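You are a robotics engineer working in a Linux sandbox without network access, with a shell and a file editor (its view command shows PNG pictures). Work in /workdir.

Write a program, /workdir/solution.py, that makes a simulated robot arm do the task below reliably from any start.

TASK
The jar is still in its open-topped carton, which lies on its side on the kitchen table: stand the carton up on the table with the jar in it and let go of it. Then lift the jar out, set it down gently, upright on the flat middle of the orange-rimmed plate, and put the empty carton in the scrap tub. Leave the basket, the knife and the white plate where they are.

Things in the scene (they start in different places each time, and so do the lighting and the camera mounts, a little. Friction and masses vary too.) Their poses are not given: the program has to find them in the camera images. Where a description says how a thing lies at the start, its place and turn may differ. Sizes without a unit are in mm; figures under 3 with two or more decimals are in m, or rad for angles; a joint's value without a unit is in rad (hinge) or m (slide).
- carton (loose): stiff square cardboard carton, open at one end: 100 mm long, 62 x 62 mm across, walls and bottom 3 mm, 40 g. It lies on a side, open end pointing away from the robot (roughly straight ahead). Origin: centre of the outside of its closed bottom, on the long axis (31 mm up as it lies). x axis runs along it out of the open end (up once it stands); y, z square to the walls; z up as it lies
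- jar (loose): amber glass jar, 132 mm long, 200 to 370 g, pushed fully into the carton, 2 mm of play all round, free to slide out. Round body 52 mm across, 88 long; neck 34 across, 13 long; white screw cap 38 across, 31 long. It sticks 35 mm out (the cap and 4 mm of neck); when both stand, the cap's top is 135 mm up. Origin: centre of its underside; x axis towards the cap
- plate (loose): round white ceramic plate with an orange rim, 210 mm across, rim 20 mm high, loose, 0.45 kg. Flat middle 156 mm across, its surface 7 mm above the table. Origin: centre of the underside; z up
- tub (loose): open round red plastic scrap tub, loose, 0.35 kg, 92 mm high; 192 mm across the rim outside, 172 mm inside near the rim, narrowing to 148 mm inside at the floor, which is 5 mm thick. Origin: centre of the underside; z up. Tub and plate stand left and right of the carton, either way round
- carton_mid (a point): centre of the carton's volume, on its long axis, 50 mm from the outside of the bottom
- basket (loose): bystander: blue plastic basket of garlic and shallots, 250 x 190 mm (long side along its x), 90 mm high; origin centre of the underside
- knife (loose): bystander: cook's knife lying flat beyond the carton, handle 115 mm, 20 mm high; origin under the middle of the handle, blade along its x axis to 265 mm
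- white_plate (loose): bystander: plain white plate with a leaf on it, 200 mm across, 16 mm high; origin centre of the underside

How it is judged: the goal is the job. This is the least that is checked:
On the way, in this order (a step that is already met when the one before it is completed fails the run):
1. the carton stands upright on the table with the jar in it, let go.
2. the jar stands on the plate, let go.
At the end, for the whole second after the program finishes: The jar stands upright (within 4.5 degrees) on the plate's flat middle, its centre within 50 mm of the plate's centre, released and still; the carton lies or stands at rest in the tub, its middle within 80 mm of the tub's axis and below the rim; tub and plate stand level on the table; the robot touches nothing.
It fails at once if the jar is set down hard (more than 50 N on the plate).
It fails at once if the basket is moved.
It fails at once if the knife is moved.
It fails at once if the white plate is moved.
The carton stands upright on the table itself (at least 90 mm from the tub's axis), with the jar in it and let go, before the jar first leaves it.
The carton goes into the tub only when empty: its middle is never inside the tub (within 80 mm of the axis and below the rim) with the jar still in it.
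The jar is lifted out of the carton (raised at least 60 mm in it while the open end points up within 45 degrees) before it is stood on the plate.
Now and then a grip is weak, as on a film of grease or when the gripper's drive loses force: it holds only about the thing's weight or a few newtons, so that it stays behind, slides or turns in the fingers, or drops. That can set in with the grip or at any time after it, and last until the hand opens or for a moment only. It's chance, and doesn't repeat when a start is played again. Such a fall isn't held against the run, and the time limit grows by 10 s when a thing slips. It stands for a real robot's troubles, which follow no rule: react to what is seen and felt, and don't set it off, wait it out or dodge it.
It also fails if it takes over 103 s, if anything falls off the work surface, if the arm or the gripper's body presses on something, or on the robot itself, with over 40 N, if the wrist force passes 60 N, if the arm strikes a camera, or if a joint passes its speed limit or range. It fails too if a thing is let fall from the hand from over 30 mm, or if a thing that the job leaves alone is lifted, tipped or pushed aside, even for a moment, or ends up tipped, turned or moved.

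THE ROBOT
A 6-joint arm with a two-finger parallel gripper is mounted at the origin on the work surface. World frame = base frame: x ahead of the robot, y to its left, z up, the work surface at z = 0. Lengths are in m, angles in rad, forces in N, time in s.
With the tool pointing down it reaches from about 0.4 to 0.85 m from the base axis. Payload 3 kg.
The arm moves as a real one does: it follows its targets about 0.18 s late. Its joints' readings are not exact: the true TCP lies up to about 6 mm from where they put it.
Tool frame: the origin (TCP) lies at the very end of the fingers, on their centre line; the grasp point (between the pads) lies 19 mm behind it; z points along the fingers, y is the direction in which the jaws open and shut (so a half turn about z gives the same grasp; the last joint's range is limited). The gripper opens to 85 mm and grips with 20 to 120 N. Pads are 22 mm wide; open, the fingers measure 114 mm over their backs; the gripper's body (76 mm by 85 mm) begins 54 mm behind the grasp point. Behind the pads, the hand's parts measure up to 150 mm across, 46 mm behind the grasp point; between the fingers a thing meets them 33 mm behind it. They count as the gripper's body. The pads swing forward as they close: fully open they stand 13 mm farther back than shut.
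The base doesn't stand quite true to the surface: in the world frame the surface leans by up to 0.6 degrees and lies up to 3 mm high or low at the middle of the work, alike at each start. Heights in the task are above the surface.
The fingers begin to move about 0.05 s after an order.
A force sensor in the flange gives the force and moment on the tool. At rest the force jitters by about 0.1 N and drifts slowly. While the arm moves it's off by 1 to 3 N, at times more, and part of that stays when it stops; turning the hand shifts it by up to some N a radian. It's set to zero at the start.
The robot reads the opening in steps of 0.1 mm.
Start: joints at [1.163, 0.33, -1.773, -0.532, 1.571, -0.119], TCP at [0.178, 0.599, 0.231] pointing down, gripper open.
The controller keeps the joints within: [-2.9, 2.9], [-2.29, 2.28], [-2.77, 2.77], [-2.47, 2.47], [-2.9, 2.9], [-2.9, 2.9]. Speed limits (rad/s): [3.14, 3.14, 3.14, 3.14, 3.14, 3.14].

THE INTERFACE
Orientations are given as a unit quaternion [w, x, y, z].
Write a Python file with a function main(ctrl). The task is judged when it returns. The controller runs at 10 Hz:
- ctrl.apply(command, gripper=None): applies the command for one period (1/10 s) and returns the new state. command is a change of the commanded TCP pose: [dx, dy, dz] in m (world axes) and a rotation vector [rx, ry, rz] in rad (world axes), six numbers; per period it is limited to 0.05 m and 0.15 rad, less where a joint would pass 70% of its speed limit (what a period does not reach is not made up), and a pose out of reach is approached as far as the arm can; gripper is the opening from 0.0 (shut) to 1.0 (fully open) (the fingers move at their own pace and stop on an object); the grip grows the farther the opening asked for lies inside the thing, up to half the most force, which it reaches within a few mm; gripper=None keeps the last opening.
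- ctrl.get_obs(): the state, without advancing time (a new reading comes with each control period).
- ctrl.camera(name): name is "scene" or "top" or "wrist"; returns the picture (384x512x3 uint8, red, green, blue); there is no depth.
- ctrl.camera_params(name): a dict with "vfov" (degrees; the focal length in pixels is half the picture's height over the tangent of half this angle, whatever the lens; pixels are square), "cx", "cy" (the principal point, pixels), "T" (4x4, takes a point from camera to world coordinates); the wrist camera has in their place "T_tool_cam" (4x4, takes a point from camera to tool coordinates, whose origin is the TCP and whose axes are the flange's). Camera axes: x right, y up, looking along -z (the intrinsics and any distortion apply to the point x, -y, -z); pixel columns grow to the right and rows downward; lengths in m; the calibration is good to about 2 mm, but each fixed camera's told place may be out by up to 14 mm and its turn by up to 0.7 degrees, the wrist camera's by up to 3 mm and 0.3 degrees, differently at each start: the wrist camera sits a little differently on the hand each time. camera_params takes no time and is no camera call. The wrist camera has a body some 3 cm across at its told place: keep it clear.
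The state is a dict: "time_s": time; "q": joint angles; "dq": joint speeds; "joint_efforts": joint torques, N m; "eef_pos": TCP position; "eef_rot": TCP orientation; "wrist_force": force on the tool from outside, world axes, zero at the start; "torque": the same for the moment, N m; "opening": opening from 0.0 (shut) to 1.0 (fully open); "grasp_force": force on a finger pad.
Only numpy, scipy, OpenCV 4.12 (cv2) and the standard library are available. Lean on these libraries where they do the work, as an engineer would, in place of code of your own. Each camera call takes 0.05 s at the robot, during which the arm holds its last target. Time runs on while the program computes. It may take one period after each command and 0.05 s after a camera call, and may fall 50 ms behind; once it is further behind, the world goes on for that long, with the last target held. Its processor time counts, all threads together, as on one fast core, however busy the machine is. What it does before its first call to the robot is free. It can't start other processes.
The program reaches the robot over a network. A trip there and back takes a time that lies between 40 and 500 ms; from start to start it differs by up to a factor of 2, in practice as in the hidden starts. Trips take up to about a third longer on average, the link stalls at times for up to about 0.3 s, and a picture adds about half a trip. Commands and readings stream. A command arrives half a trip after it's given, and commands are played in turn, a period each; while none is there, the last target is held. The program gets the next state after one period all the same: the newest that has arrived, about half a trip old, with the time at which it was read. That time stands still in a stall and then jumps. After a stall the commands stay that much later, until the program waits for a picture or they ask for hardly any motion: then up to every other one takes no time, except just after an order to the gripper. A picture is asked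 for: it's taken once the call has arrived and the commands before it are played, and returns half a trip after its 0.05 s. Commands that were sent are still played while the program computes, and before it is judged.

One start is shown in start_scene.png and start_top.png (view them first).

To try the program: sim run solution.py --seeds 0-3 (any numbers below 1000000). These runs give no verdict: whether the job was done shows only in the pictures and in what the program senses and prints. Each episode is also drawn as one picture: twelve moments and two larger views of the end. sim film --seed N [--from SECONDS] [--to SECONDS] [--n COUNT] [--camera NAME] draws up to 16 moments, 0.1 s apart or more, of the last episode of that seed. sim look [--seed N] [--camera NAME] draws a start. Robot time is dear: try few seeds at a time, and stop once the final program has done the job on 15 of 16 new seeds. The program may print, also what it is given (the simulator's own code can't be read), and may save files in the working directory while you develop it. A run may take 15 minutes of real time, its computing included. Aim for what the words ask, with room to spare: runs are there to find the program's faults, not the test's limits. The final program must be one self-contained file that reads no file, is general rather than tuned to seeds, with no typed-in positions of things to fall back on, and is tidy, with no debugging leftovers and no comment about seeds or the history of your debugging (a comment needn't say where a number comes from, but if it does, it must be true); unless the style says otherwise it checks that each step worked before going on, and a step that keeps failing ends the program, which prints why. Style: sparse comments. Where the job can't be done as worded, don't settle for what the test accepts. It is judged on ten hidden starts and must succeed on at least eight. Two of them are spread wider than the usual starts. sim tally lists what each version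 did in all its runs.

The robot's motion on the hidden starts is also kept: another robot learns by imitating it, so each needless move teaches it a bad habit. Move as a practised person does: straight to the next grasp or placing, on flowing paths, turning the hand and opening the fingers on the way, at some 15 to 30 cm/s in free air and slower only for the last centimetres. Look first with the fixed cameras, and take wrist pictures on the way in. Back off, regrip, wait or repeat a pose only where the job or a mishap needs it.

View /workdir/start_scene.png

View /workdir/start_top.png

```bash
cd /workdir; ls -la; sim --help; nproc; python3 -V
```

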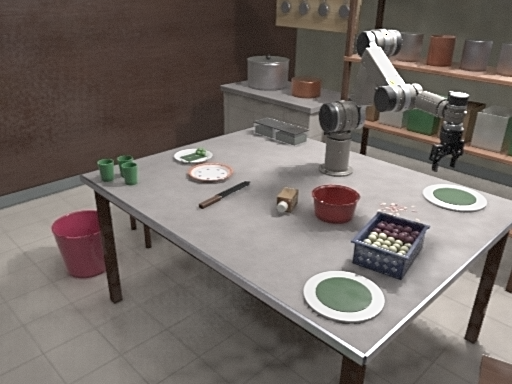

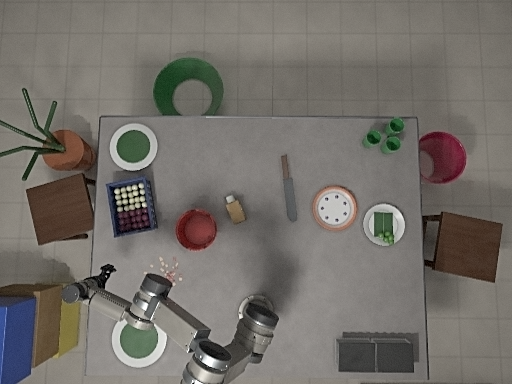

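```text
total 564
drwxr-xr-x  3 agent agent   4096 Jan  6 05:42 .
drwxr-xr-x 23 root  root    4096 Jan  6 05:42 ..
drwxr-xr-x  2 agent agent   4096 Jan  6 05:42 pics
-rw-r--r--  1 agent agent 289156 Jan  1  1970 start_scene.png
-rw-r--r--  1 agent agent 270644 Jan  1  1970 start_top.png
usage: sim [-h] {run,look,film,tally} ...

positional arguments:
  {run,look,film,tally}

options:
  -h, --help            show this help message and exit
4
Python 3.13.15
```

```bash
cd /workdir; sim run --help; sim look --help; sim film --help; sim tally; ls pics; python3 -c "import cv2,scipy,numpy;print(cv2.__version__,scipy.__version__,numpy.__version__)"; python3 -c "import matplotlib" ; python3 -c "import mujoco"
```

```text
usage: sim run [-h] [--seeds SEEDS] [--film] program

positional arguments:
  program

options:
  -h, --help     show this help message and exit
  --seeds SEEDS
  --film
usage: sim look [-h] [--seed SEED] [--camera CAMERA]

options:
  -h, --help       show this help message and exit
  --seed SEED
  --camera CAMERA
usage: sim film [-h] [--seed SEED] [--from START] [--to STOP] [--n N]
                [--camera CAMERA]

options:
  -h, --help       show this help message and exit
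  --seed SEED
  --from START
  --to STOP
  --n N
  --camera CAMERA
no runs yet
4.12.0 1.16.1 2.3.5
Traceback (most recent call last):
  File "<string>", line 1, in <module>
    import matplotlib
ModuleNotFoundError: No module named 'matplotlib'
```

```bash
cd /workdir; mkdir -p data dev; cat > dev/grab.py <<'E'
import numpy as np, cv2, pickle, time, os
def main(ctrl):
    d={}
    o=ctrl.get_obs(); print(o)
    for n in ("top","scene","wrist"):
        d[n]=ctrl.camera(n); d[n+"_p"]=ctrl.camera_params(n); print(n,d[n+"_p"], ctrl.get_obs()["time_s"])
    d["obs"]=o
    k=len([f for f in os.listdir("data") if f.startswith("start")])
    pickle.dump(d,open("data/start_%d.pkl"%int(abs(d["top_p"]["T"][0][3])*1e7),"wb"))
    print("saved",int(abs(d["top_p"]["T"][0][3])*1e7))
E
sim run dev/grab.py --seeds 0-1; ls data pics
```

```bash
cd /workdir; sim look --seed 2 --camera top; sim look --seed 2; ls pics
```

```text
seed 0: ran (2.02 s)
  peaks (forces smoothed over 0.04 s; joint_speed as a share of its limit): {'wrist_N': 0.03, 'joint_speed': 0.0}
  printed:
    {'time_s': 0.0, 'q': array([ 1.16293279,  0.33038089, -1.77326361, -0.53166916,  1.57079969,
           -0.11902191]), 'dq': array([ 8.15437168e-04, -4.01643052e-04, -1.90440094e-03, -5.20145874e-04,
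           -1.56107955e-03, -2.84630806e-05]), 'joint_efforts': array([ 7.11543320e-02, -4.95298913e+01,  2.29074866e+01, -5.62886756e+00,
            1.88575964e-03,  1.60673325e-03]), 'eef_pos': array([0.17795457, 0.5988866 , 0.23073947]), 'eef_rot': array([ 2.92453482e-04,  8.01511565e-01,  5.97978983e-01, -5.11848218e-04]), 'wrist_force': array([0., 0., 0.]), 'torque': array([-2.83423899e-05, -3.98786480e-04,  2.41230089e-04]), 'grasp_force': 0.0, 'opening': 1.0003747072599531}
    top {'vfov': 60.875659328395734, 'cx': 257.56285759610375, 'cy': 191.2153908887891, 'T': array([[-1.30247730e-02,  9.93261827e-01, -1.15157708e-01,
             4.16725351e-01],
           [-9.99913243e-01, -1.31644010e-02, -4.52023443e-04,
            -3.00091407e-02],
           [-1.96495987e-03,  1.15141830e-01,  9.93347119e-01,
             1.59248245e+00],
           [ 0.00000000e+00,  0.00000000e+00,  0.00000000e+00,
             1.00000000e+00]])} 0.1667
    scene {'vfov': 45.426440318280015, 'cx': 251.149857359339, 'cy': 193.64309896299852, 'T': array([[-0.72141654, -0.29648823,  0.62582178,  1.77997639],
           [ 0.69234865, -0.32777928,  0.64281731,  1.23653722],
           [ 0.01454365,  0.89702591,  0.44173862,  0.90162166],
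           [ 0.        ,  0.        ,  0.        ,  1.        ]])} 0.425
    wrist {'vfov': 55.98834478576733, 'cx': 253.63630905978462, 'cy': 194.97652072021066, 'T_tool_cam': array([[-1.32143876e-03,  9.64790586e-01,  2.63015928e-01,
             6.68699016e-02],
           [ 9.99998787e-01,  1.05810905e-03,  1.14283384e-03,
             2.10848018e-02],
           [ 8.24295792e-04,  2.63017119e-01, -9.64790814e-01,
            -1.42451481e-01],
           [ 0.00000000e+00,  0.00000000e+00,  0.00000000e+00,
             1.00000000e+00]])} 0.6583
    saved 4167253
seed 1: ran (1.9 s)
  peaks (forces smoothed over 0.04 s; joint_speed as a share of its limit): {'wrist_N': 0.03, 'joint_speed': 0.0}
  printed:
    {'time_s': 0.0, 'q': array([ 1.16294298,  0.33039022, -1.77327781, -0.5316793 ,  1.57080257,
           -0.11899498]), 'dq': array([-2.34132789e-04,  3.38230568e-04, -1.68054576e-03,  4.83661283e-05,
            1.35954602e-03,  1.29585317e-03]), 'joint_efforts': array([ 7.20100198e-02, -4.95350656e+01,  2.29094396e+01, -5.62828157e+00,
            6.24615426e-03,  3.70293434e-03]), 'eef_pos': array([0.17794644, 0.59888536, 0.23072889]), 'eef_rot': array([ 2.94556355e-04,  8.01516571e-01,  5.97972266e-01, -5.18367294e-04]), 'wrist_force': array([0., 0., 0.]), 'torque': array([0.00462216, 0.00308126, 0.00174168]), 'grasp_force': 0.0, 'opening': 1.0003747072599531}
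    top {'vfov': 60.875659328395734, 'cx': 257.56285759610375, 'cy': 191.2153908887891, 'T': array([[-0.01975829,  0.99227709, -0.12245727,  0.38929248],
           [-0.99973395, -0.02106606, -0.00939377, -0.01644991],
           [-0.01190091,  0.12223908,  0.99242933,  1.60715965],
           [ 0.        ,  0.        ,  0.        ,  1.        ]])} 0.1417
    scene {'vfov': 45.426440318280015, 'cx': 251.149857359339, 'cy': 193.64309896299852, 'T': array([[-0.71680465, -0.29825684,  0.63026499,  1.78633304],
           [ 0.69722134, -0.31770167,  0.64261034,  1.21756428],
           [ 0.00857331,  0.90006028,  0.43568107,  0.85555642],
           [ 0.        ,  0.        ,  0.        ,  1.        ]])} 0.3417
    wrist {'vfov': 55.98834478576733, 'cx': 253.63630905978462, 'cy': 194.97652072021066, 'T_tool_cam': array([[-1.32143876e-03,  9.64790586e-01,  2.63015928e-01,
             6.68699541e-02],
           [ 9.99998787e-01,  1.05810905e-03,  1.14283384e-03,
             2.10843733e-02],
           [ 8.24295792e-04,  2.63017119e-01, -9.64790814e-01,
            -1.42452025e-01],
           [ 0.00000000e+00,  0.00000000e+00,  0.00000000e+00,
             1.00000000e+00]])} 0.5583
    saved 3892924
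2 run
data:
start_3892924.pkl
start_4167253.pkl

pics:
```

```text
picture: /workdir/pics/look_1.png
picture: /workdir/pics/look_2.png
look_1.png
look_2.png
```

```bash
cd /workdir; cat > dev/show.py <<'E'
import pickle,cv2,numpy as np,glob
ims=[]
for f in sorted(glob.glob('data/start_*.pkl')):
    d=pickle.load(open(f,'rb'))
    ims.append(np.hstack([d[n] for n in("top","scene","wrist")]))
cv2.imwrite('pics/a.png',np.vstack(ims)[:,:,::-1])
E
python3 dev/show.py; python3 -c "
import cv2
print(cv2.imread('pics/look_1.png').shape)"
```

View /workdir/pics/a.png

View /workdir/pics/look_1.png

```text
(384, 512, 3)
```

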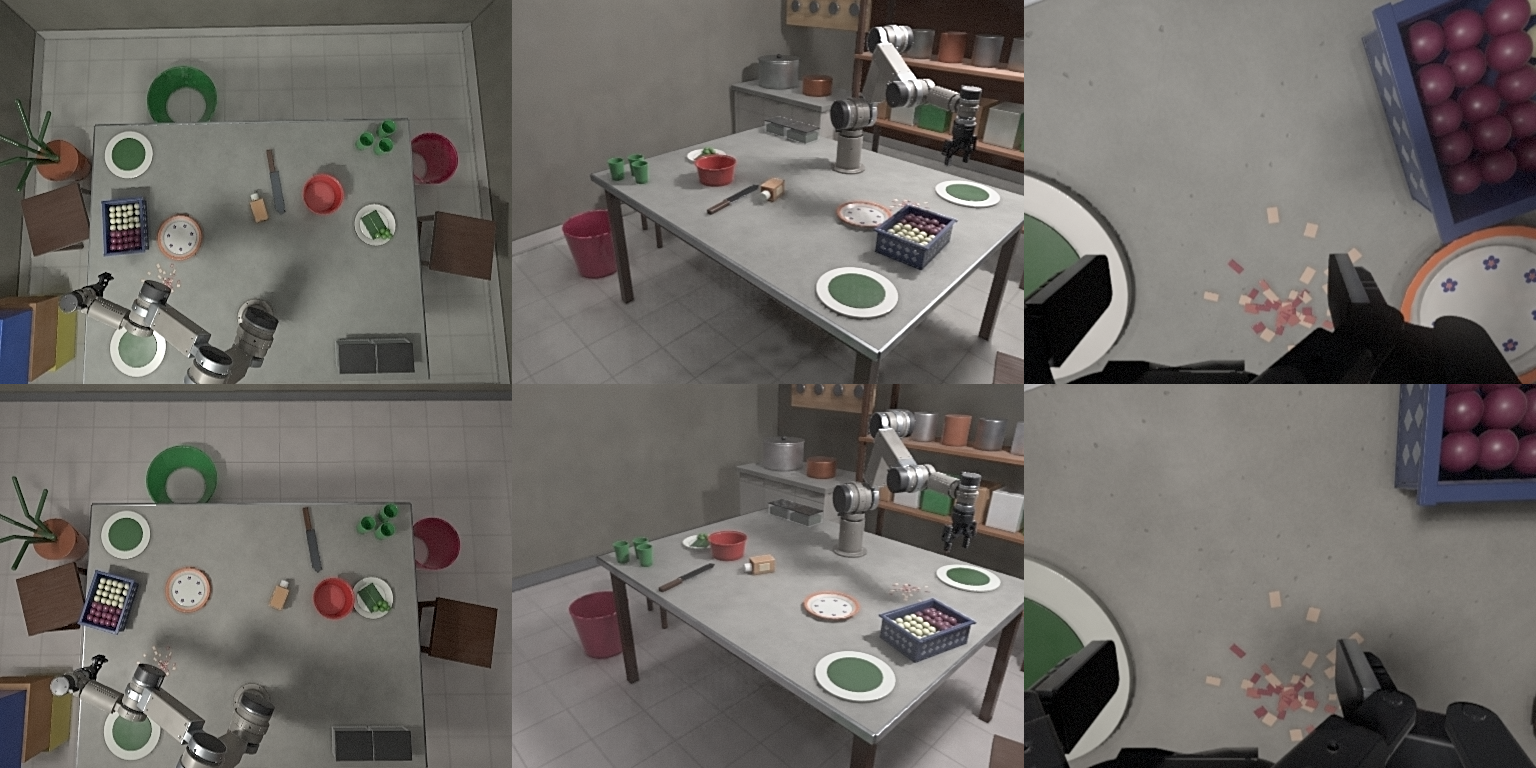

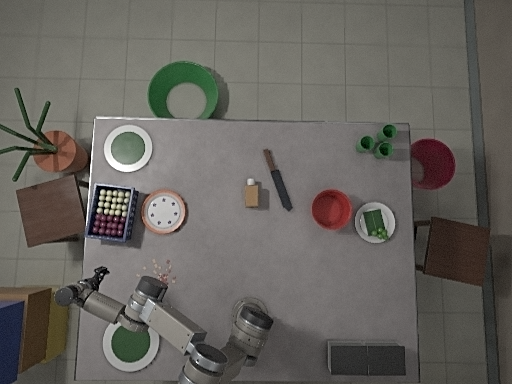

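```bash
cd /workdir; for s in $(seq 3 18); do sim look --seed $s --camera top; done >/dev/null; ls pics; python3 - <<'E'
import cv2,numpy as np
ims=[cv2.resize(cv2.imread(f'pics/look_{i}.png')[100:330,70:440],None,fx=1.2,fy=1.2,interpolation=cv2.INTER_CUBIC) for i in range(3,19)]
cv2.imwrite('pics/a.png',np.vstack([np.hstack(ims[i:i+4]) for i in range(0,16,4)]))
E
```

View /workdir/pics/a.png

```text
a.png
look_1.png
look_10.png
look_11.png
look_12.png
look_13.png
look_14.png
look_15.png
look_16.png
look_17.png
look_18.png
look_2.png
look_3.png
look_4.png
look_5.png
look_6.png
look_7.png
look_8.png
look_9.png
```

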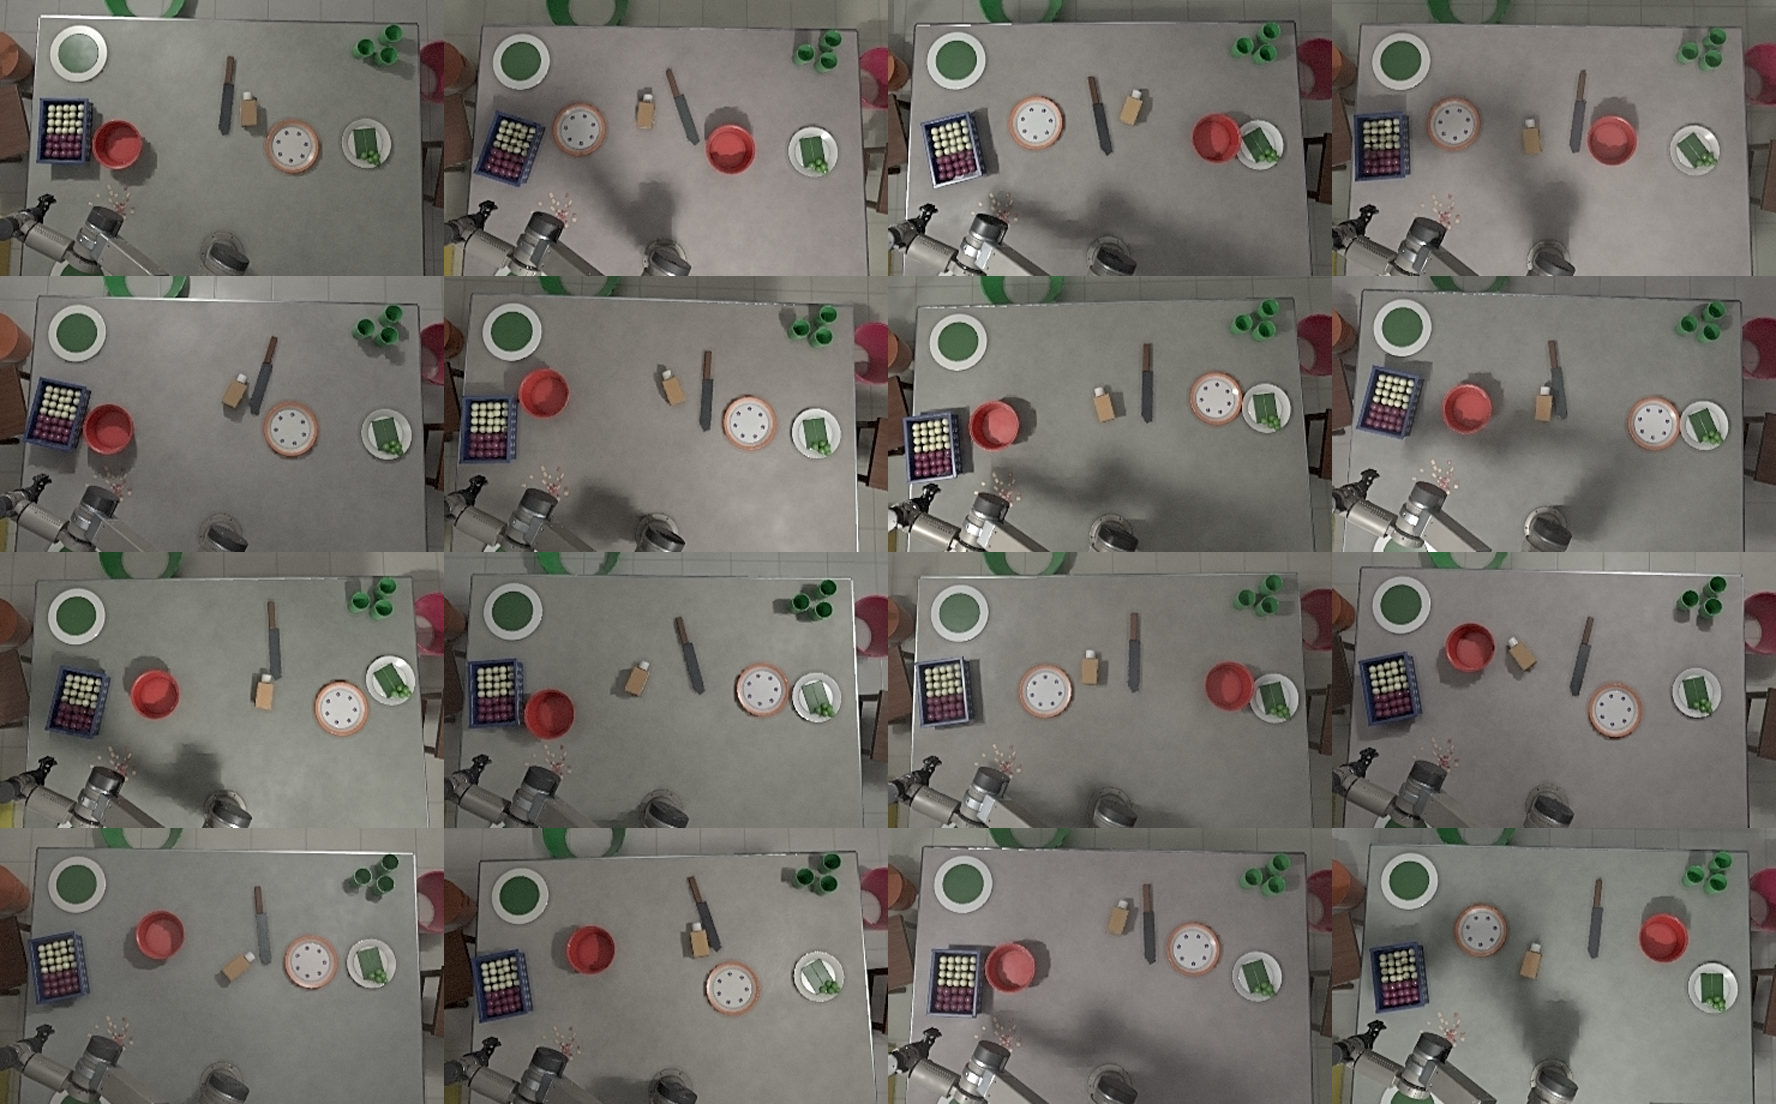

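```bash
cd /workdir; cat > dev/explore.py <<'E'
import numpy as np, cv2, pickle
from scipy.spatial.transform import Rotation as R, Slerp
def rot(o):
    w,x,y,z=o["eef_rot"]; return R.from_quat([x,y,z,w])
def tool(yaw,tilt):
    return R.from_euler('z',yaw)*R.from_euler('y',tilt)*R.from_euler('x',np.pi)
def main(ctrl):
    log=[];pics=[]
    o=ctrl.get_obs(); S=dict(p=o["eef_pos"].copy(),r=rot(o))
    def step(p,r,g=None):
        o=ctrl.apply(np.r_[p-S['p'],(r*S['r'].inv()).as_rotvec()],g); S['p']=p;S['r']=r
        log.append(dict(o,cp=p,cr=r.as_quat(),g=g)); return o
    def move(p,r,T,g=None):
        p=np.array(p,float);p0=S['p'];sl=Slerp([0,1],R.concatenate([S['r'],r]));n=int(T*10)
        for i in range(1,n+1):
            u=i/n;s=u*u*(3-2*u); step(p0+(p-p0)*s,sl(s),g)
    def hold(n,g=None):
        for i in range(n): step(S['p'],S['r'],g)
    def pic(n):
        a=ctrl.get_obs(); im=ctrl.camera(n); b=ctrl.get_obs()
        pics.append(dict(n=n,im=im,a=a,b=b,par=ctrl.camera_params(n),i=len(log))); print(n,a['time_s'],b['time_s'],a['eef_pos'].round(4),b['eef_pos'].round(4))
    pic('top');pic('scene')
    P=pics[0]['par'];f=192/np.tan(np.radians(P['vfov']/2))
    def bp(u,v,z):
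        d=P['T'][:3,:3]@[(u-P['cx'])/f,-(v-P['cy'])/f,-1];c=P['T'][:3,3];return c+d*(z-c[2])/d[2]
    c=bp(279,214,.05);tub=bp(334,214,.08);pl=bp(188,205,.02);print(c,tub,pl)
    move([pl[0],pl[1],.22],tool(.5,0),2.2);pic('wrist');hold(6);pic('wrist')
    move([c[0]+.05,c[1],.16],tool(-.3,.5),2.2);pic('wrist');hold(6);pic('wrist');pic('top')
    move([c[0]+.03,c[1],.10],tool(-.3,.5),1);hold(6);pic('wrist')
    move([tub[0],tub[1],.2],tool(-.6,0),2);hold(6);pic('wrist')
    move([.58,0,.2],tool(.7,-.6),2.6);hold(4);pic('scene')
    move([.58,0.05,.2],tool(-.5,-.7),2);hold(4);pic('scene')
    move([.45,0.08,.03],tool(0,0),2.4,0.);hold(6);pic('wrist')
    f0=ctrl.get_obs()['wrist_force'][2]
    move([.45,0.08,.012],tool(0,0),.6);hold(3)
    for i in range(70):
        o=step(S['p']-[0,0,.0004],S['r'])
        if o['wrist_force'][2]-f0>10:break
    hold(6);move([.45,0.08,.05],tool(0,0),1);hold(10,1.)
    pickle.dump(dict(log=log,pics=pics),open('data/explore.pkl','wb'))
E
sim run dev/explore.py --seeds 0; ls pics | grep -v look
```

```text
seed 0: stopped at 25.17 s: the force at the wrist passed 60 N (25.17 s)
  peaks (forces smoothed over 0.04 s; joint_speed as a share of its limit): {'wrist_N': 61.72, 'joint_speed': 0.32}
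  printed:
    top 0.0 0.1667 [0.178  0.5989 0.2307] [0.178  0.5989 0.2307]
    scene 0.1667 0.425 [0.178  0.5989 0.2307] [0.178  0.5989 0.2307]
    [ 0.48610134 -0.12893269  0.05      ] [ 0.48141982 -0.38106693  0.08      ] [0.53654524 0.30705108 0.02      ]
    wrist 2.625 2.8583 [0.5126 0.3259 0.2238] [0.532  0.3106 0.2214]
    wrist 3.4833 3.7083 [0.5366 0.3073 0.2206] [0.5366 0.3073 0.2206]
    wrist 5.925 6.1667 [ 0.5345 -0.1     0.1656] [ 0.5356 -0.1236  0.1616]
    wrist 6.7667 7.025 [ 0.5361 -0.1286  0.1606] [ 0.5362 -0.1287  0.1606]
    top 7.025 7.2917 [ 0.5362 -0.1287  0.1606] [ 0.5362 -0.1287  0.1606]
    wrist 8.9 9.1583 [ 0.5162 -0.1287  0.1007] [ 0.5162 -0.1287  0.1006]
    wrist 11.775 12.025 [ 0.4811 -0.3803  0.2015] [ 0.4809 -0.3803  0.2002]
    scene 15.025 15.2917 [0.5784 0.     0.1992] [5.797e-01 3.000e-04 2.002e-01]
    scene 17.6833 17.95 [0.5798 0.0505 0.1989] [0.58   0.0503 0.2003]
    wrist 20.9417 21.25 [0.4504 0.0802 0.032 ] [0.4501 0.0802 0.0308]
seed 0 drawn, picture: /workdir/pics/film_3_0.png
1 run
a.png
film_3_0.png
```

View /workdir/pics/film_3_0.png

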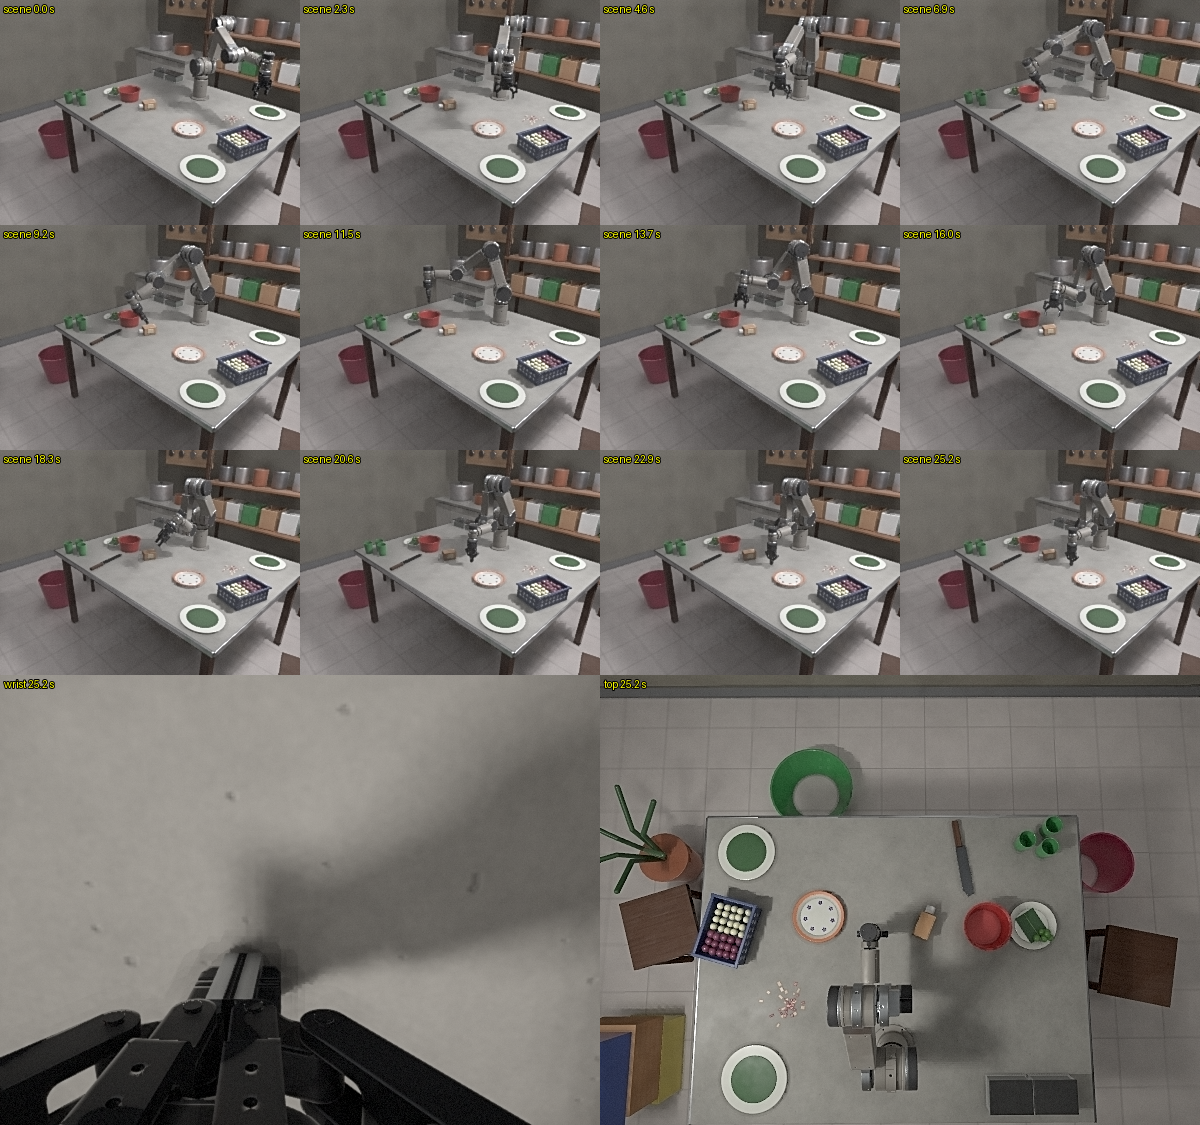

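```bash
cd /workdir; python3 - <<'E'
s=open('dev/explore.py').read()
i=s.index("    move([.45,0.08,.03]")
s=s[:i]+'''    move([.45,0.08,.02],tool(0,0),2.4,0.);pic('wrist')
    save=lambda:pickle.dump(dict(log=log,pics=pics),open('data/explore.pkl','wb'))
    save()
    move([.45,0.08,.005],tool(0,0),.6);hold(3)
    f0=ctrl.get_obs()['wrist_force'][2]
    for i in range(50):
        o=step(S['p']-[0,0,.00015],S['r']); print(o['time_s'],S['p'][2].round(5),o['eef_pos'][2].round(5),(o['wrist_force'][2]-f0).round(2))
        if o['wrist_force'][2]-f0>3:break
    for i in range(8):
        o=step(S['p'],S['r']); print(o['time_s'],S['p'][2].round(5),o['eef_pos'][2].round(5),(o['wrist_force'][2]-f0).round(2))
    move([.45,0.08,.05],tool(0,0),.6);hold(10,1.)
    save()
'''
s=s.replace("hold(6)","hold(3)")
open('dev/explore.py','w').write(s)
E
sim run dev/explore.py --seeds 0; python3 - <<'E'
import pickle,cv2,numpy as np
d=pickle.load(open('data/explore.pkl','rb'))
ims=[p['im'] for p in d['pics'][2:11]]
cv2.imwrite('pics/a.png',np.vstack([np.hstack(ims[i:i+3]) for i in (0,3,6)])[:,:,::-1])
E
```

View /workdir/pics/a.png

```text
seed 0: ran (26.07 s)
  peaks (forces smoothed over 0.04 s; joint_speed as a share of its limit): {'wrist_N': 38.48, 'joint_speed': 0.32}
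  printed:
    top 0.0 0.1667 [0.178  0.5989 0.2307] [0.178  0.5989 0.2307]
    scene 0.1667 0.425 [0.178  0.5989 0.2307] [0.178  0.5989 0.2307]
    [ 0.48610134 -0.12893269  0.05      ] [ 0.48141982 -0.38106693  0.08      ] [0.53654524 0.30705108 0.02      ]
    wrist 2.625 2.8583 [0.5126 0.3259 0.2238] [0.532  0.3106 0.2214]
    wrist 3.175 3.425 [0.5363 0.3075 0.2207] [0.5365 0.3073 0.2206]
    wrist 5.625 5.8833 [ 0.5345 -0.0987  0.1657] [ 0.5356 -0.1239  0.1616]
    wrist 6.1833 6.4417 [ 0.5361 -0.1282  0.1606] [ 0.5361 -0.1286  0.1606]
    top 6.4417 6.6833 [ 0.5361 -0.1286  0.1606] [ 0.5362 -0.1287  0.1606]
    wrist 7.9917 8.2667 [ 0.5167 -0.1287  0.1022] [ 0.5162 -0.1287  0.1007]
    wrist 10.5417 10.8167 [ 0.4813 -0.3783  0.2005] [ 0.4811 -0.3803  0.2015]
    scene 13.825 14.0917 [ 5.786e-01 -1.000e-04  1.994e-01] [5.797e-01 3.000e-04 2.003e-01]
    scene 16.4917 16.7917 [0.5798 0.0505 0.1991] [0.58   0.0503 0.2004]
    wrist 19.1917 19.4417 [0.4568 0.0786 0.0318] [0.4492 0.0799 0.0217]
    20.4417 0.00485 0.00576 0.11
    20.55 0.0047 0.00559 -0.09
    20.6333 0.00455 0.00553 -0.11
    20.75 0.0044 0.0054 0.08
    20.85 0.00425 0.00527 0.34
    20.9167 0.0041 0.00517 -0.02
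    21.0417 0.00395 0.00499 0.16
    21.125 0.0038 0.00485 0.11
    21.2417 0.00365 0.00469 0.22
    21.3417 0.0035 0.00453 0.23
    21.4417 0.00335 0.00439 0.47
    21.5417 0.0032 0.00425 0.27
    21.65 0.00305 0.00408 0.11
    21.75 0.0029 0.00393 -0.09
    21.85 0.00275 0.00379 0.33
    21.925 0.0026 0.00366 0.29
    22.0417 0.00245 0.00351 1.84
    22.15 0.0023 0.00345 7.96
    22.15 0.0023 0.00345 7.96
    22.35 0.0023 0.00338 21.93
    22.45 0.0023 0.00337 26.77
    22.55 0.0023 0.00336 28.23
    22.6417 0.0023 0.00336 29.16
    22.7167 0.0023 0.00335 29.6
    22.8417 0.0023 0.00335 29.53
    22.95 0.0023 0.00335 29.6
seed 0 drawn, picture: /workdir/pics/film_4_0.png
1 run
```

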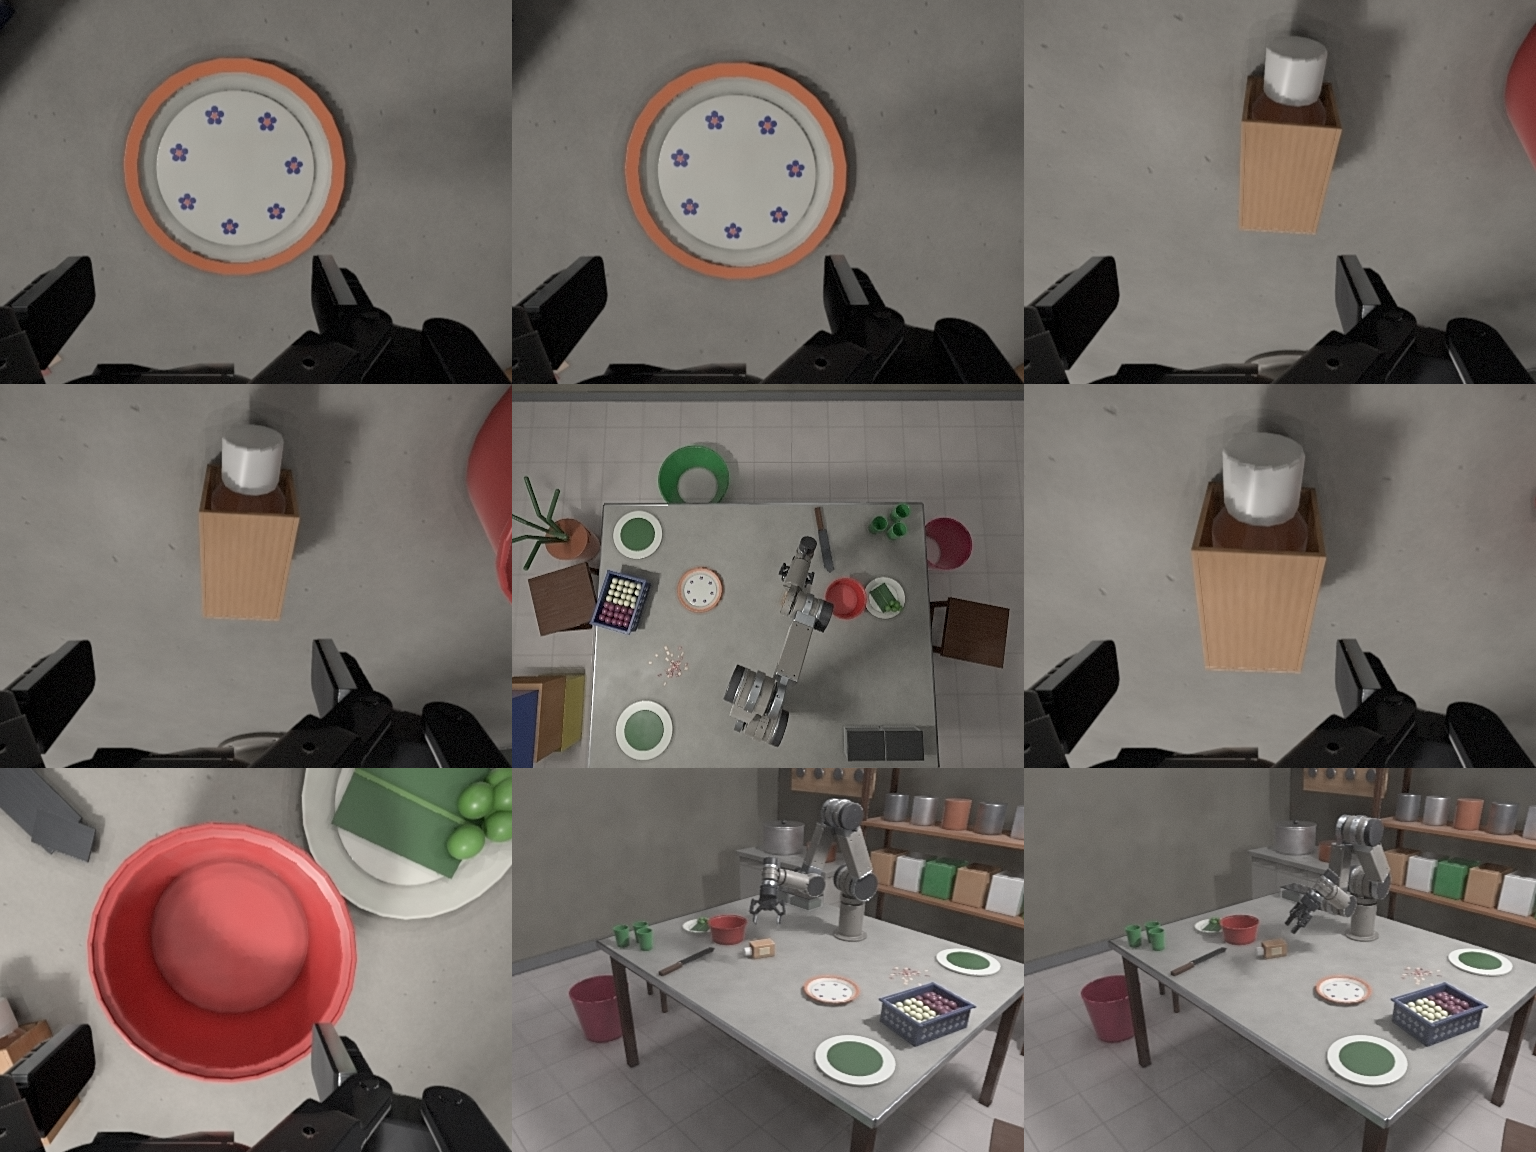

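```bash
cd /workdir; cat > dev/kin.py <<'E'
import pickle,numpy as np
from scipy.spatial.transform import Rotation as R
from scipy.optimize import least_squares
np.set_printoptions(precision=4,suppress=True,linewidth=160)
d=pickle.load(open('data/explore.pkl','rb'));L=d['log']
Q=np.array([l['q'] for l in L]);P=np.array([l['eef_pos'] for l in L]);Rm=R.from_quat([np.roll(l['eef_rot'],-1) for l in L])
print(Q.min(0),Q.max(0))
import itertools
best=[]
for s5,s6,a5 in itertools.product((1,-1),(1,-1),'xz'):
  for o5 in (0,1,2,3):
    for o6 in (0,1,2,3):
      for op in (0,1,2,3):
        r=R.from_euler('z',Q[:,0])*R.from_euler('y',Q[:,1]-Q[:,2]+Q[:,3]+op*np.pi/2)*R.from_euler(a5,s5*Q[:,4]+o5*np.pi/2)*R.from_euler('z',s6*Q[:,5]+o6*np.pi/2)
        best.append(((r.inv()*Rm).magnitude().max(),s5,s6,a5,o5,o6,op))
print(sorted(best)[:3])
e,s5,s6,a5,o5,o6,op=sorted(best)[0]
R1=R.from_euler('z',Q[:,0]);R2=R1*R.from_euler('y',Q[:,1]);R3=R2*R.from_euler('y',-Q[:,2]);R4=R3*R.from_euler('y',Q[:,3])
def f(x): return (R1.apply([x[0],x[1],x[2]])+R2.apply([x[3],0,x[4]])+R3.apply([x[5],0,x[6]])+R4.apply([x[7],0,x[8]])+Rm.apply([x[9],x[10],x[11]])-P).ravel()
s=least_squares(f,np.zeros(12));print(s.x,abs(s.fun).max())
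for i in range(0,60):
    l=L[i];print(round(l['time_s'],2),l['cp'],l['eef_pos'],l['wrist_force'].round(1),l['torque'].round(2))
print([(round(l['time_s'],2),round(l['opening'],3)) for l in L[-12:]])
print(np.array([l['wrist_force'] for l in L[60:180:4]]).round(1))
E
python3 dev/kin.py
```

```text
[-0.7903  0.223  -2.498  -2.1727  1.1975 -0.9325] [ 1.1629  0.7366 -1.5179  0.0811  2.0742  0.4825]
[(np.float64(2.977137423594786e-13), -1, 1, 'x', 1, 2, 1), (np.float64(2.977271404647124e-13), 1, 1, 'x', 1, 0, 3), (np.float64(0.708108713492401), -1, 1, 'z', 0, 3, 1)]
[ 0.      0.0742  0.2755  0.      0.3619  0.      0.3148 -0.      0.232  -0.      0.      0.2269] 4.440892098500626e-16
0.5 [0.1801 0.5971 0.2307] [0.1779 0.5989 0.2307] [ 0. -0. -0.] [-0.  0. -0.]
0.62 [0.1863 0.5921 0.2305] [0.1779 0.5989 0.2307] [-0.1  0.  -0.1] [0. 0. 0.]
0.71 [0.1961 0.5841 0.2302] [0.1779 0.5989 0.2307] [-0.1 -0.1 -0. ] [-0.  0. -0.]
0.82 [0.2092 0.5735 0.2298] [0.1805 0.5967 0.2313] [-1.4  0.4  0.3] [ 0.04  0.04 -0.  ]
0.91 [0.2251 0.5605 0.2293] [0.1859 0.592  0.2307] [-0.9  0.1 -1. ] [0.03 0.03 0.  ]
1.02 [0.2434 0.5456 0.2288] [0.1974 0.5831 0.2306] [ 1.5  1.3 -0.2] [0.02 0.01 0.  ]
1.12 [0.2638 0.5291 0.2282] [0.2091 0.574  0.2303] [-0.6  1.3 -0.1] [ 0.03  0.02 -0.01]
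1.23 [0.2857 0.5112 0.2275] [0.2237 0.5623 0.2299] [ 0.3  0.6 -0.1] [ 0.01  0.01 -0.  ]
1.32 [0.3089 0.4923 0.2268] [0.2396 0.5497 0.2295] [-1.7  0.4 -0.9] [ 0.02  0.   -0.  ]
1.42 [0.3329 0.4728 0.2261] [0.259  0.5341 0.229 ] [-0.4  0.3 -1.6] [ 0.02 -0.   -0.  ]
1.5 [0.3572 0.453  0.2254] [0.2765 0.52   0.2284] [ 1.1  1.7 -0.1] [ 0.02 -0.02 -0.01]
1.62 [0.3816 0.4331 0.2246] [0.3027 0.4989 0.2277] [0.4 1.3 1. ] [-0.   -0.03 -0.  ]
1.73 [0.4056 0.4136 0.2239] [0.3282 0.4783 0.2269] [ 2.1  1.1 -0.7] [-0.01 -0.05 -0.01]
1.82 [0.4288 0.3948 0.2232] [0.3522 0.4588 0.2262] [ 1.6 -0.   0.3] [-0.02 -0.05 -0.  ]
1.92 [0.4507 0.3769 0.2226] [0.3742 0.4409 0.226 ] [ 3.5 -0.5  0.7] [-0.01 -0.08 -0.01]
2.02 [0.4711 0.3603 0.222 ] [0.399  0.4191 0.2264] [ 3.4 -0.4 -0.8] [-0.03 -0.09 -0.02]
2.12 [0.4894 0.3454 0.2214] [0.4186 0.4007 0.2247] [ 1.2 -1.5  1.1] [-0.06 -0.07 -0.02]
2.21 [0.5053 0.3325 0.2209] [0.4388 0.3842 0.2244] [ 0.2 -1.5  0.2] [-0.05 -0.08 -0.01]
2.32 [0.5184 0.3219 0.2205] [0.4615 0.3663 0.2244] [2.2 0.4 2.1] [-0.06 -0.1  -0.02]
2.42 [0.5282 0.3138 0.2203] [0.4822 0.3501 0.2246] [ 3.1 -1.4 -1.2] [-0.07 -0.11 -0.02]
2.52 [0.5344 0.3088 0.2201] [0.499  0.3371 0.225 ] [ 1.8 -2.3  0.4] [-0.08 -0.13 -0.02]
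2.62 [0.5365 0.3071 0.22  ] [0.5126 0.3259 0.2238] [ 3.7 -2.6 -0.2] [-0.08 -0.12 -0.02]
2.98 [0.5365 0.3071 0.22  ] [0.5351 0.3083 0.2209] [ 3.5 -2.3  0.2] [-0.07 -0.11 -0.03]
3.08 [0.5365 0.3071 0.22  ] [0.536  0.3077 0.2207] [ 3.6 -1.7 -0.1] [-0.07 -0.13 -0.03]
3.17 [0.5365 0.3071 0.22  ] [0.5363 0.3075 0.2207] [ 3.4 -2.1 -0.5] [-0.07 -0.12 -0.03]
3.52 [0.5365 0.3044 0.2196] [0.5366 0.3073 0.2206] [ 3.2 -2.  -0.2] [-0.07 -0.12 -0.03]
3.62 [0.5365 0.2969 0.2186] [0.5366 0.3073 0.2206] [ 3.2 -1.9 -0.2] [-0.07 -0.12 -0.02]
3.71 [0.5365 0.2849 0.217 ] [0.5367 0.3067 0.2204] [ 3.2 -2.2 -0.2] [-0.06 -0.11 -0.02]
3.82 [0.5365 0.2691 0.2148] [0.5374 0.3037 0.2195] [ 4.3 -1.6  0.1] [-0.06 -0.12 -0.02]
3.92 [0.5365 0.2497 0.2121] [0.5389 0.2967 0.2182] [ 3.7 -1.   0.1] [-0.03 -0.17 -0.03]
4.03 [0.5365 0.2275 0.209 ] [0.5386 0.2858 0.217 ] [ 3.1 -0.5  0.1] [-0.04 -0.15 -0.03]
4.12 [0.5364 0.2027 0.2056] [0.538  0.2708 0.2152] [ 3.7 -3.5 -0.7] [-0.06 -0.16 -0.03]
4.22 [0.5364 0.176  0.202 ] [0.5379 0.2523 0.2129] [ 4.1 -3.6  0.3] [-0.06 -0.18 -0.03]
4.32 [0.5364 0.1479 0.1981] [0.538  0.2329 0.2103] [ 4.  -2.1 -0.3] [-0.07 -0.18 -0.04]
4.42 [0.5364 0.1187 0.1941] [0.5382 0.2072 0.2068] [ 2.5 -2.6 -1. ] [-0.08 -0.22 -0.03]
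4.49 [0.5363 0.0891 0.19  ] [0.5383 0.19   0.2044] [ 4.4 -1.4 -1.3] [-0.1  -0.24 -0.03]
4.62 [0.5363 0.0594 0.1859] [0.5365 0.1558 0.1976] [ 4.5 -3.8 -0.7] [-0.12 -0.27 -0.03]
4.72 [0.5363 0.0303 0.1819] [0.5343 0.1272 0.192 ] [ 3.3 -4.5 -1.5] [-0.13 -0.29 -0.02]
4.83 [0.5362 0.0021 0.178 ] [0.5348 0.0962 0.1908] [ 4.5 -3.8 -1.9] [-0.16 -0.3  -0.02]
4.92 [ 0.5362 -0.0246  0.1744] [0.5351 0.0678 0.1881] [ 4.7 -3.8 -0.3] [-0.18 -0.33 -0.02]
5.03 [ 0.5362 -0.0493  0.171 ] [0.5351 0.0396 0.1843] [ 5.  -4.8 -2.4] [-0.21 -0.35 -0.01]
5.12 [ 0.5362 -0.0716  0.1679] [0.5351 0.0116 0.1806] [ 1.3 -5.1 -3.3] [-0.23 -0.39 -0.  ]
5.22 [ 0.5361 -0.0909  0.1652] [ 0.5351 -0.015   0.177 ] [ 5.9 -7.  -2.1] [-0.25 -0.4  -0.  ]
5.32 [ 0.5361 -0.1068  0.163 ] [ 0.535  -0.0378  0.1739] [ 4.6 -5.7 -4.1] [-0.28 -0.41  0.01]
5.42 [ 0.5361 -0.1188  0.1614] [ 0.5348 -0.0623  0.1706] [ 3.3 -5.2 -3.1] [-0.31 -0.43  0.01]
5.53 [ 0.5361 -0.1263  0.1604] [ 0.5347 -0.0821  0.168 ] [ 3.6 -6.4 -1.1] [-0.32 -0.44  0.01]
5.62 [ 0.5361 -0.1289  0.16  ] [ 0.5345 -0.0987  0.1657] [ 2.9 -5.5 -2.5] [-0.32 -0.44  0.01]
5.98 [ 0.5361 -0.1289  0.16  ] [ 0.5358 -0.1267  0.161 ] [ 3.7 -5.9 -2.3] [-0.33 -0.45  0.02]
6.09 [ 0.5361 -0.1289  0.16  ] [ 0.536  -0.1278  0.1607] [ 3.8 -5.7 -2.9] [-0.33 -0.45  0.02]
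6.18 [ 0.5361 -0.1289  0.16  ] [ 0.5361 -0.1282  0.1606] [ 3.4 -5.8 -2.6] [-0.32 -0.45  0.01]
6.78 [ 0.5355 -0.1289  0.1583] [ 0.5362 -0.1287  0.1606] [ 3.5 -5.6 -2.7] [-0.32 -0.45  0.02]
6.89 [ 0.534  -0.1289  0.1538] [ 0.5362 -0.1287  0.1605] [ 3.7 -5.9 -2.4] [-0.32 -0.45  0.01]
6.99 [ 0.5318 -0.1289  0.147 ] [ 0.5361 -0.1288  0.1604] [ 3.8 -5.7 -2.6] [-0.32 -0.45  0.01]
7.09 [ 0.5291 -0.1289  0.1389] [ 0.536  -0.129   0.1597] [ 3.3 -5.6 -1.8] [-0.31 -0.44  0.02]
7.18 [ 0.5261 -0.1289  0.13  ] [ 0.535  -0.1291  0.1555] [ 3.4 -5.7 -1.6] [-0.32 -0.45  0.01]
7.28 [ 0.5231 -0.1289  0.1211] [ 0.5327 -0.1289  0.1492] [ 4.1 -6.5 -2.4] [-0.34 -0.45  0.02]
7.39 [ 0.5204 -0.1289  0.113 ] [ 0.5299 -0.1289  0.1409] [ 3.4 -6.  -0.7] [-0.33 -0.45  0.01]
7.48 [ 0.5182 -0.1289  0.1062] [ 0.5272 -0.1288  0.1331] [ 3.8 -5.8 -2.4] [-0.33 -0.45  0.01]
7.59 [ 0.5167 -0.1289  0.1017] [ 0.5241 -0.1288  0.1238] [ 3.7 -6.3 -2.7] [-0.33 -0.45  0.02]
7.67 [ 0.5161 -0.1289  0.1   ] [ 0.5218 -0.1288  0.1172] [ 2.8 -6.3 -2.6] [-0.33 -0.45  0.02]
[(23.45, 0.0), (23.55, 0.0), (23.62, 0.0), (23.75, 0.0), (23.81, 0.055), (23.95, 0.303), (24.03, 0.448), (24.06, 0.492), (24.06, 0.492), (24.35, 0.974), (24.45, 1.0), (24.5, 1.0)]
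[[ 3.8 -5.8 -2.4]
 [ 3.8 -6.1 -2. ]
 [ 3.1 -5.8 -4. ]
 [ 4.3 -6.6 -2. ]
 [ 5.4 -8.4 -0.6]
 [ 4.4 -6.1 -0.7]
 [ 4.6 -7.4 -0.2]
 [ 3.4 -8.6 -0.3]
 [ 3.6 -9.  -1.1]
 [ 5.5 -9.   1.3]
 [ 4.2 -4.9  1.3]
 [ 2.8 -5.3  1.8]
 [ 2.6 -3.   4.3]
 [ 2.  -1.5  2.9]
 [ 2.1 -1.8  3.2]
 [ 2.7 -2.2  2.5]
 [ 2.5 -4.   2.9]
 [ 3.9 -5.1  4.5]
 [ 4.8 -5.8  3.2]
 [ 4.2 -7.4  3.4]
 [ 3.5 -7.4  3.2]
 [ 3.2 -7.5  3.8]
 [ 2.7 -6.   3.8]
 [ 4.4 -5.4  3.1]
 [ 4.6 -7.   0.7]
 [ 5.4 -4.5  1.2]
 [ 4.9 -5.   0. ]
 [ 4.3 -5.5  0.8]
 [ 4.6 -5.   0.3]
 [ 4.8 -5.1  0.4]]
```

```bash
cd /workdir; mkdir -p looks; for i in $(seq 3 18); do mv pics/look_$i.png looks/top_$i.png; done; time (for s in $(seq 19 66); do f=$(sim look --seed $s --camera top | awk '{print $2}'); mv $f looks/top_$s.png; done); python3 - <<'E'
import cv2,numpy as np
ims=[cv2.imread(f'looks/top_{i}.png')[110:290,100:400] for i in range(19,67)]
cv2.imwrite('pics/a.png',np.vstack([np.hstack(ims[i:i+6]) for i in range(0,48,6)]))
E
```

View /workdir/pics/a.png

```text

real	2m35.018s
user	0m1.716s
sys	0m0.539s
```

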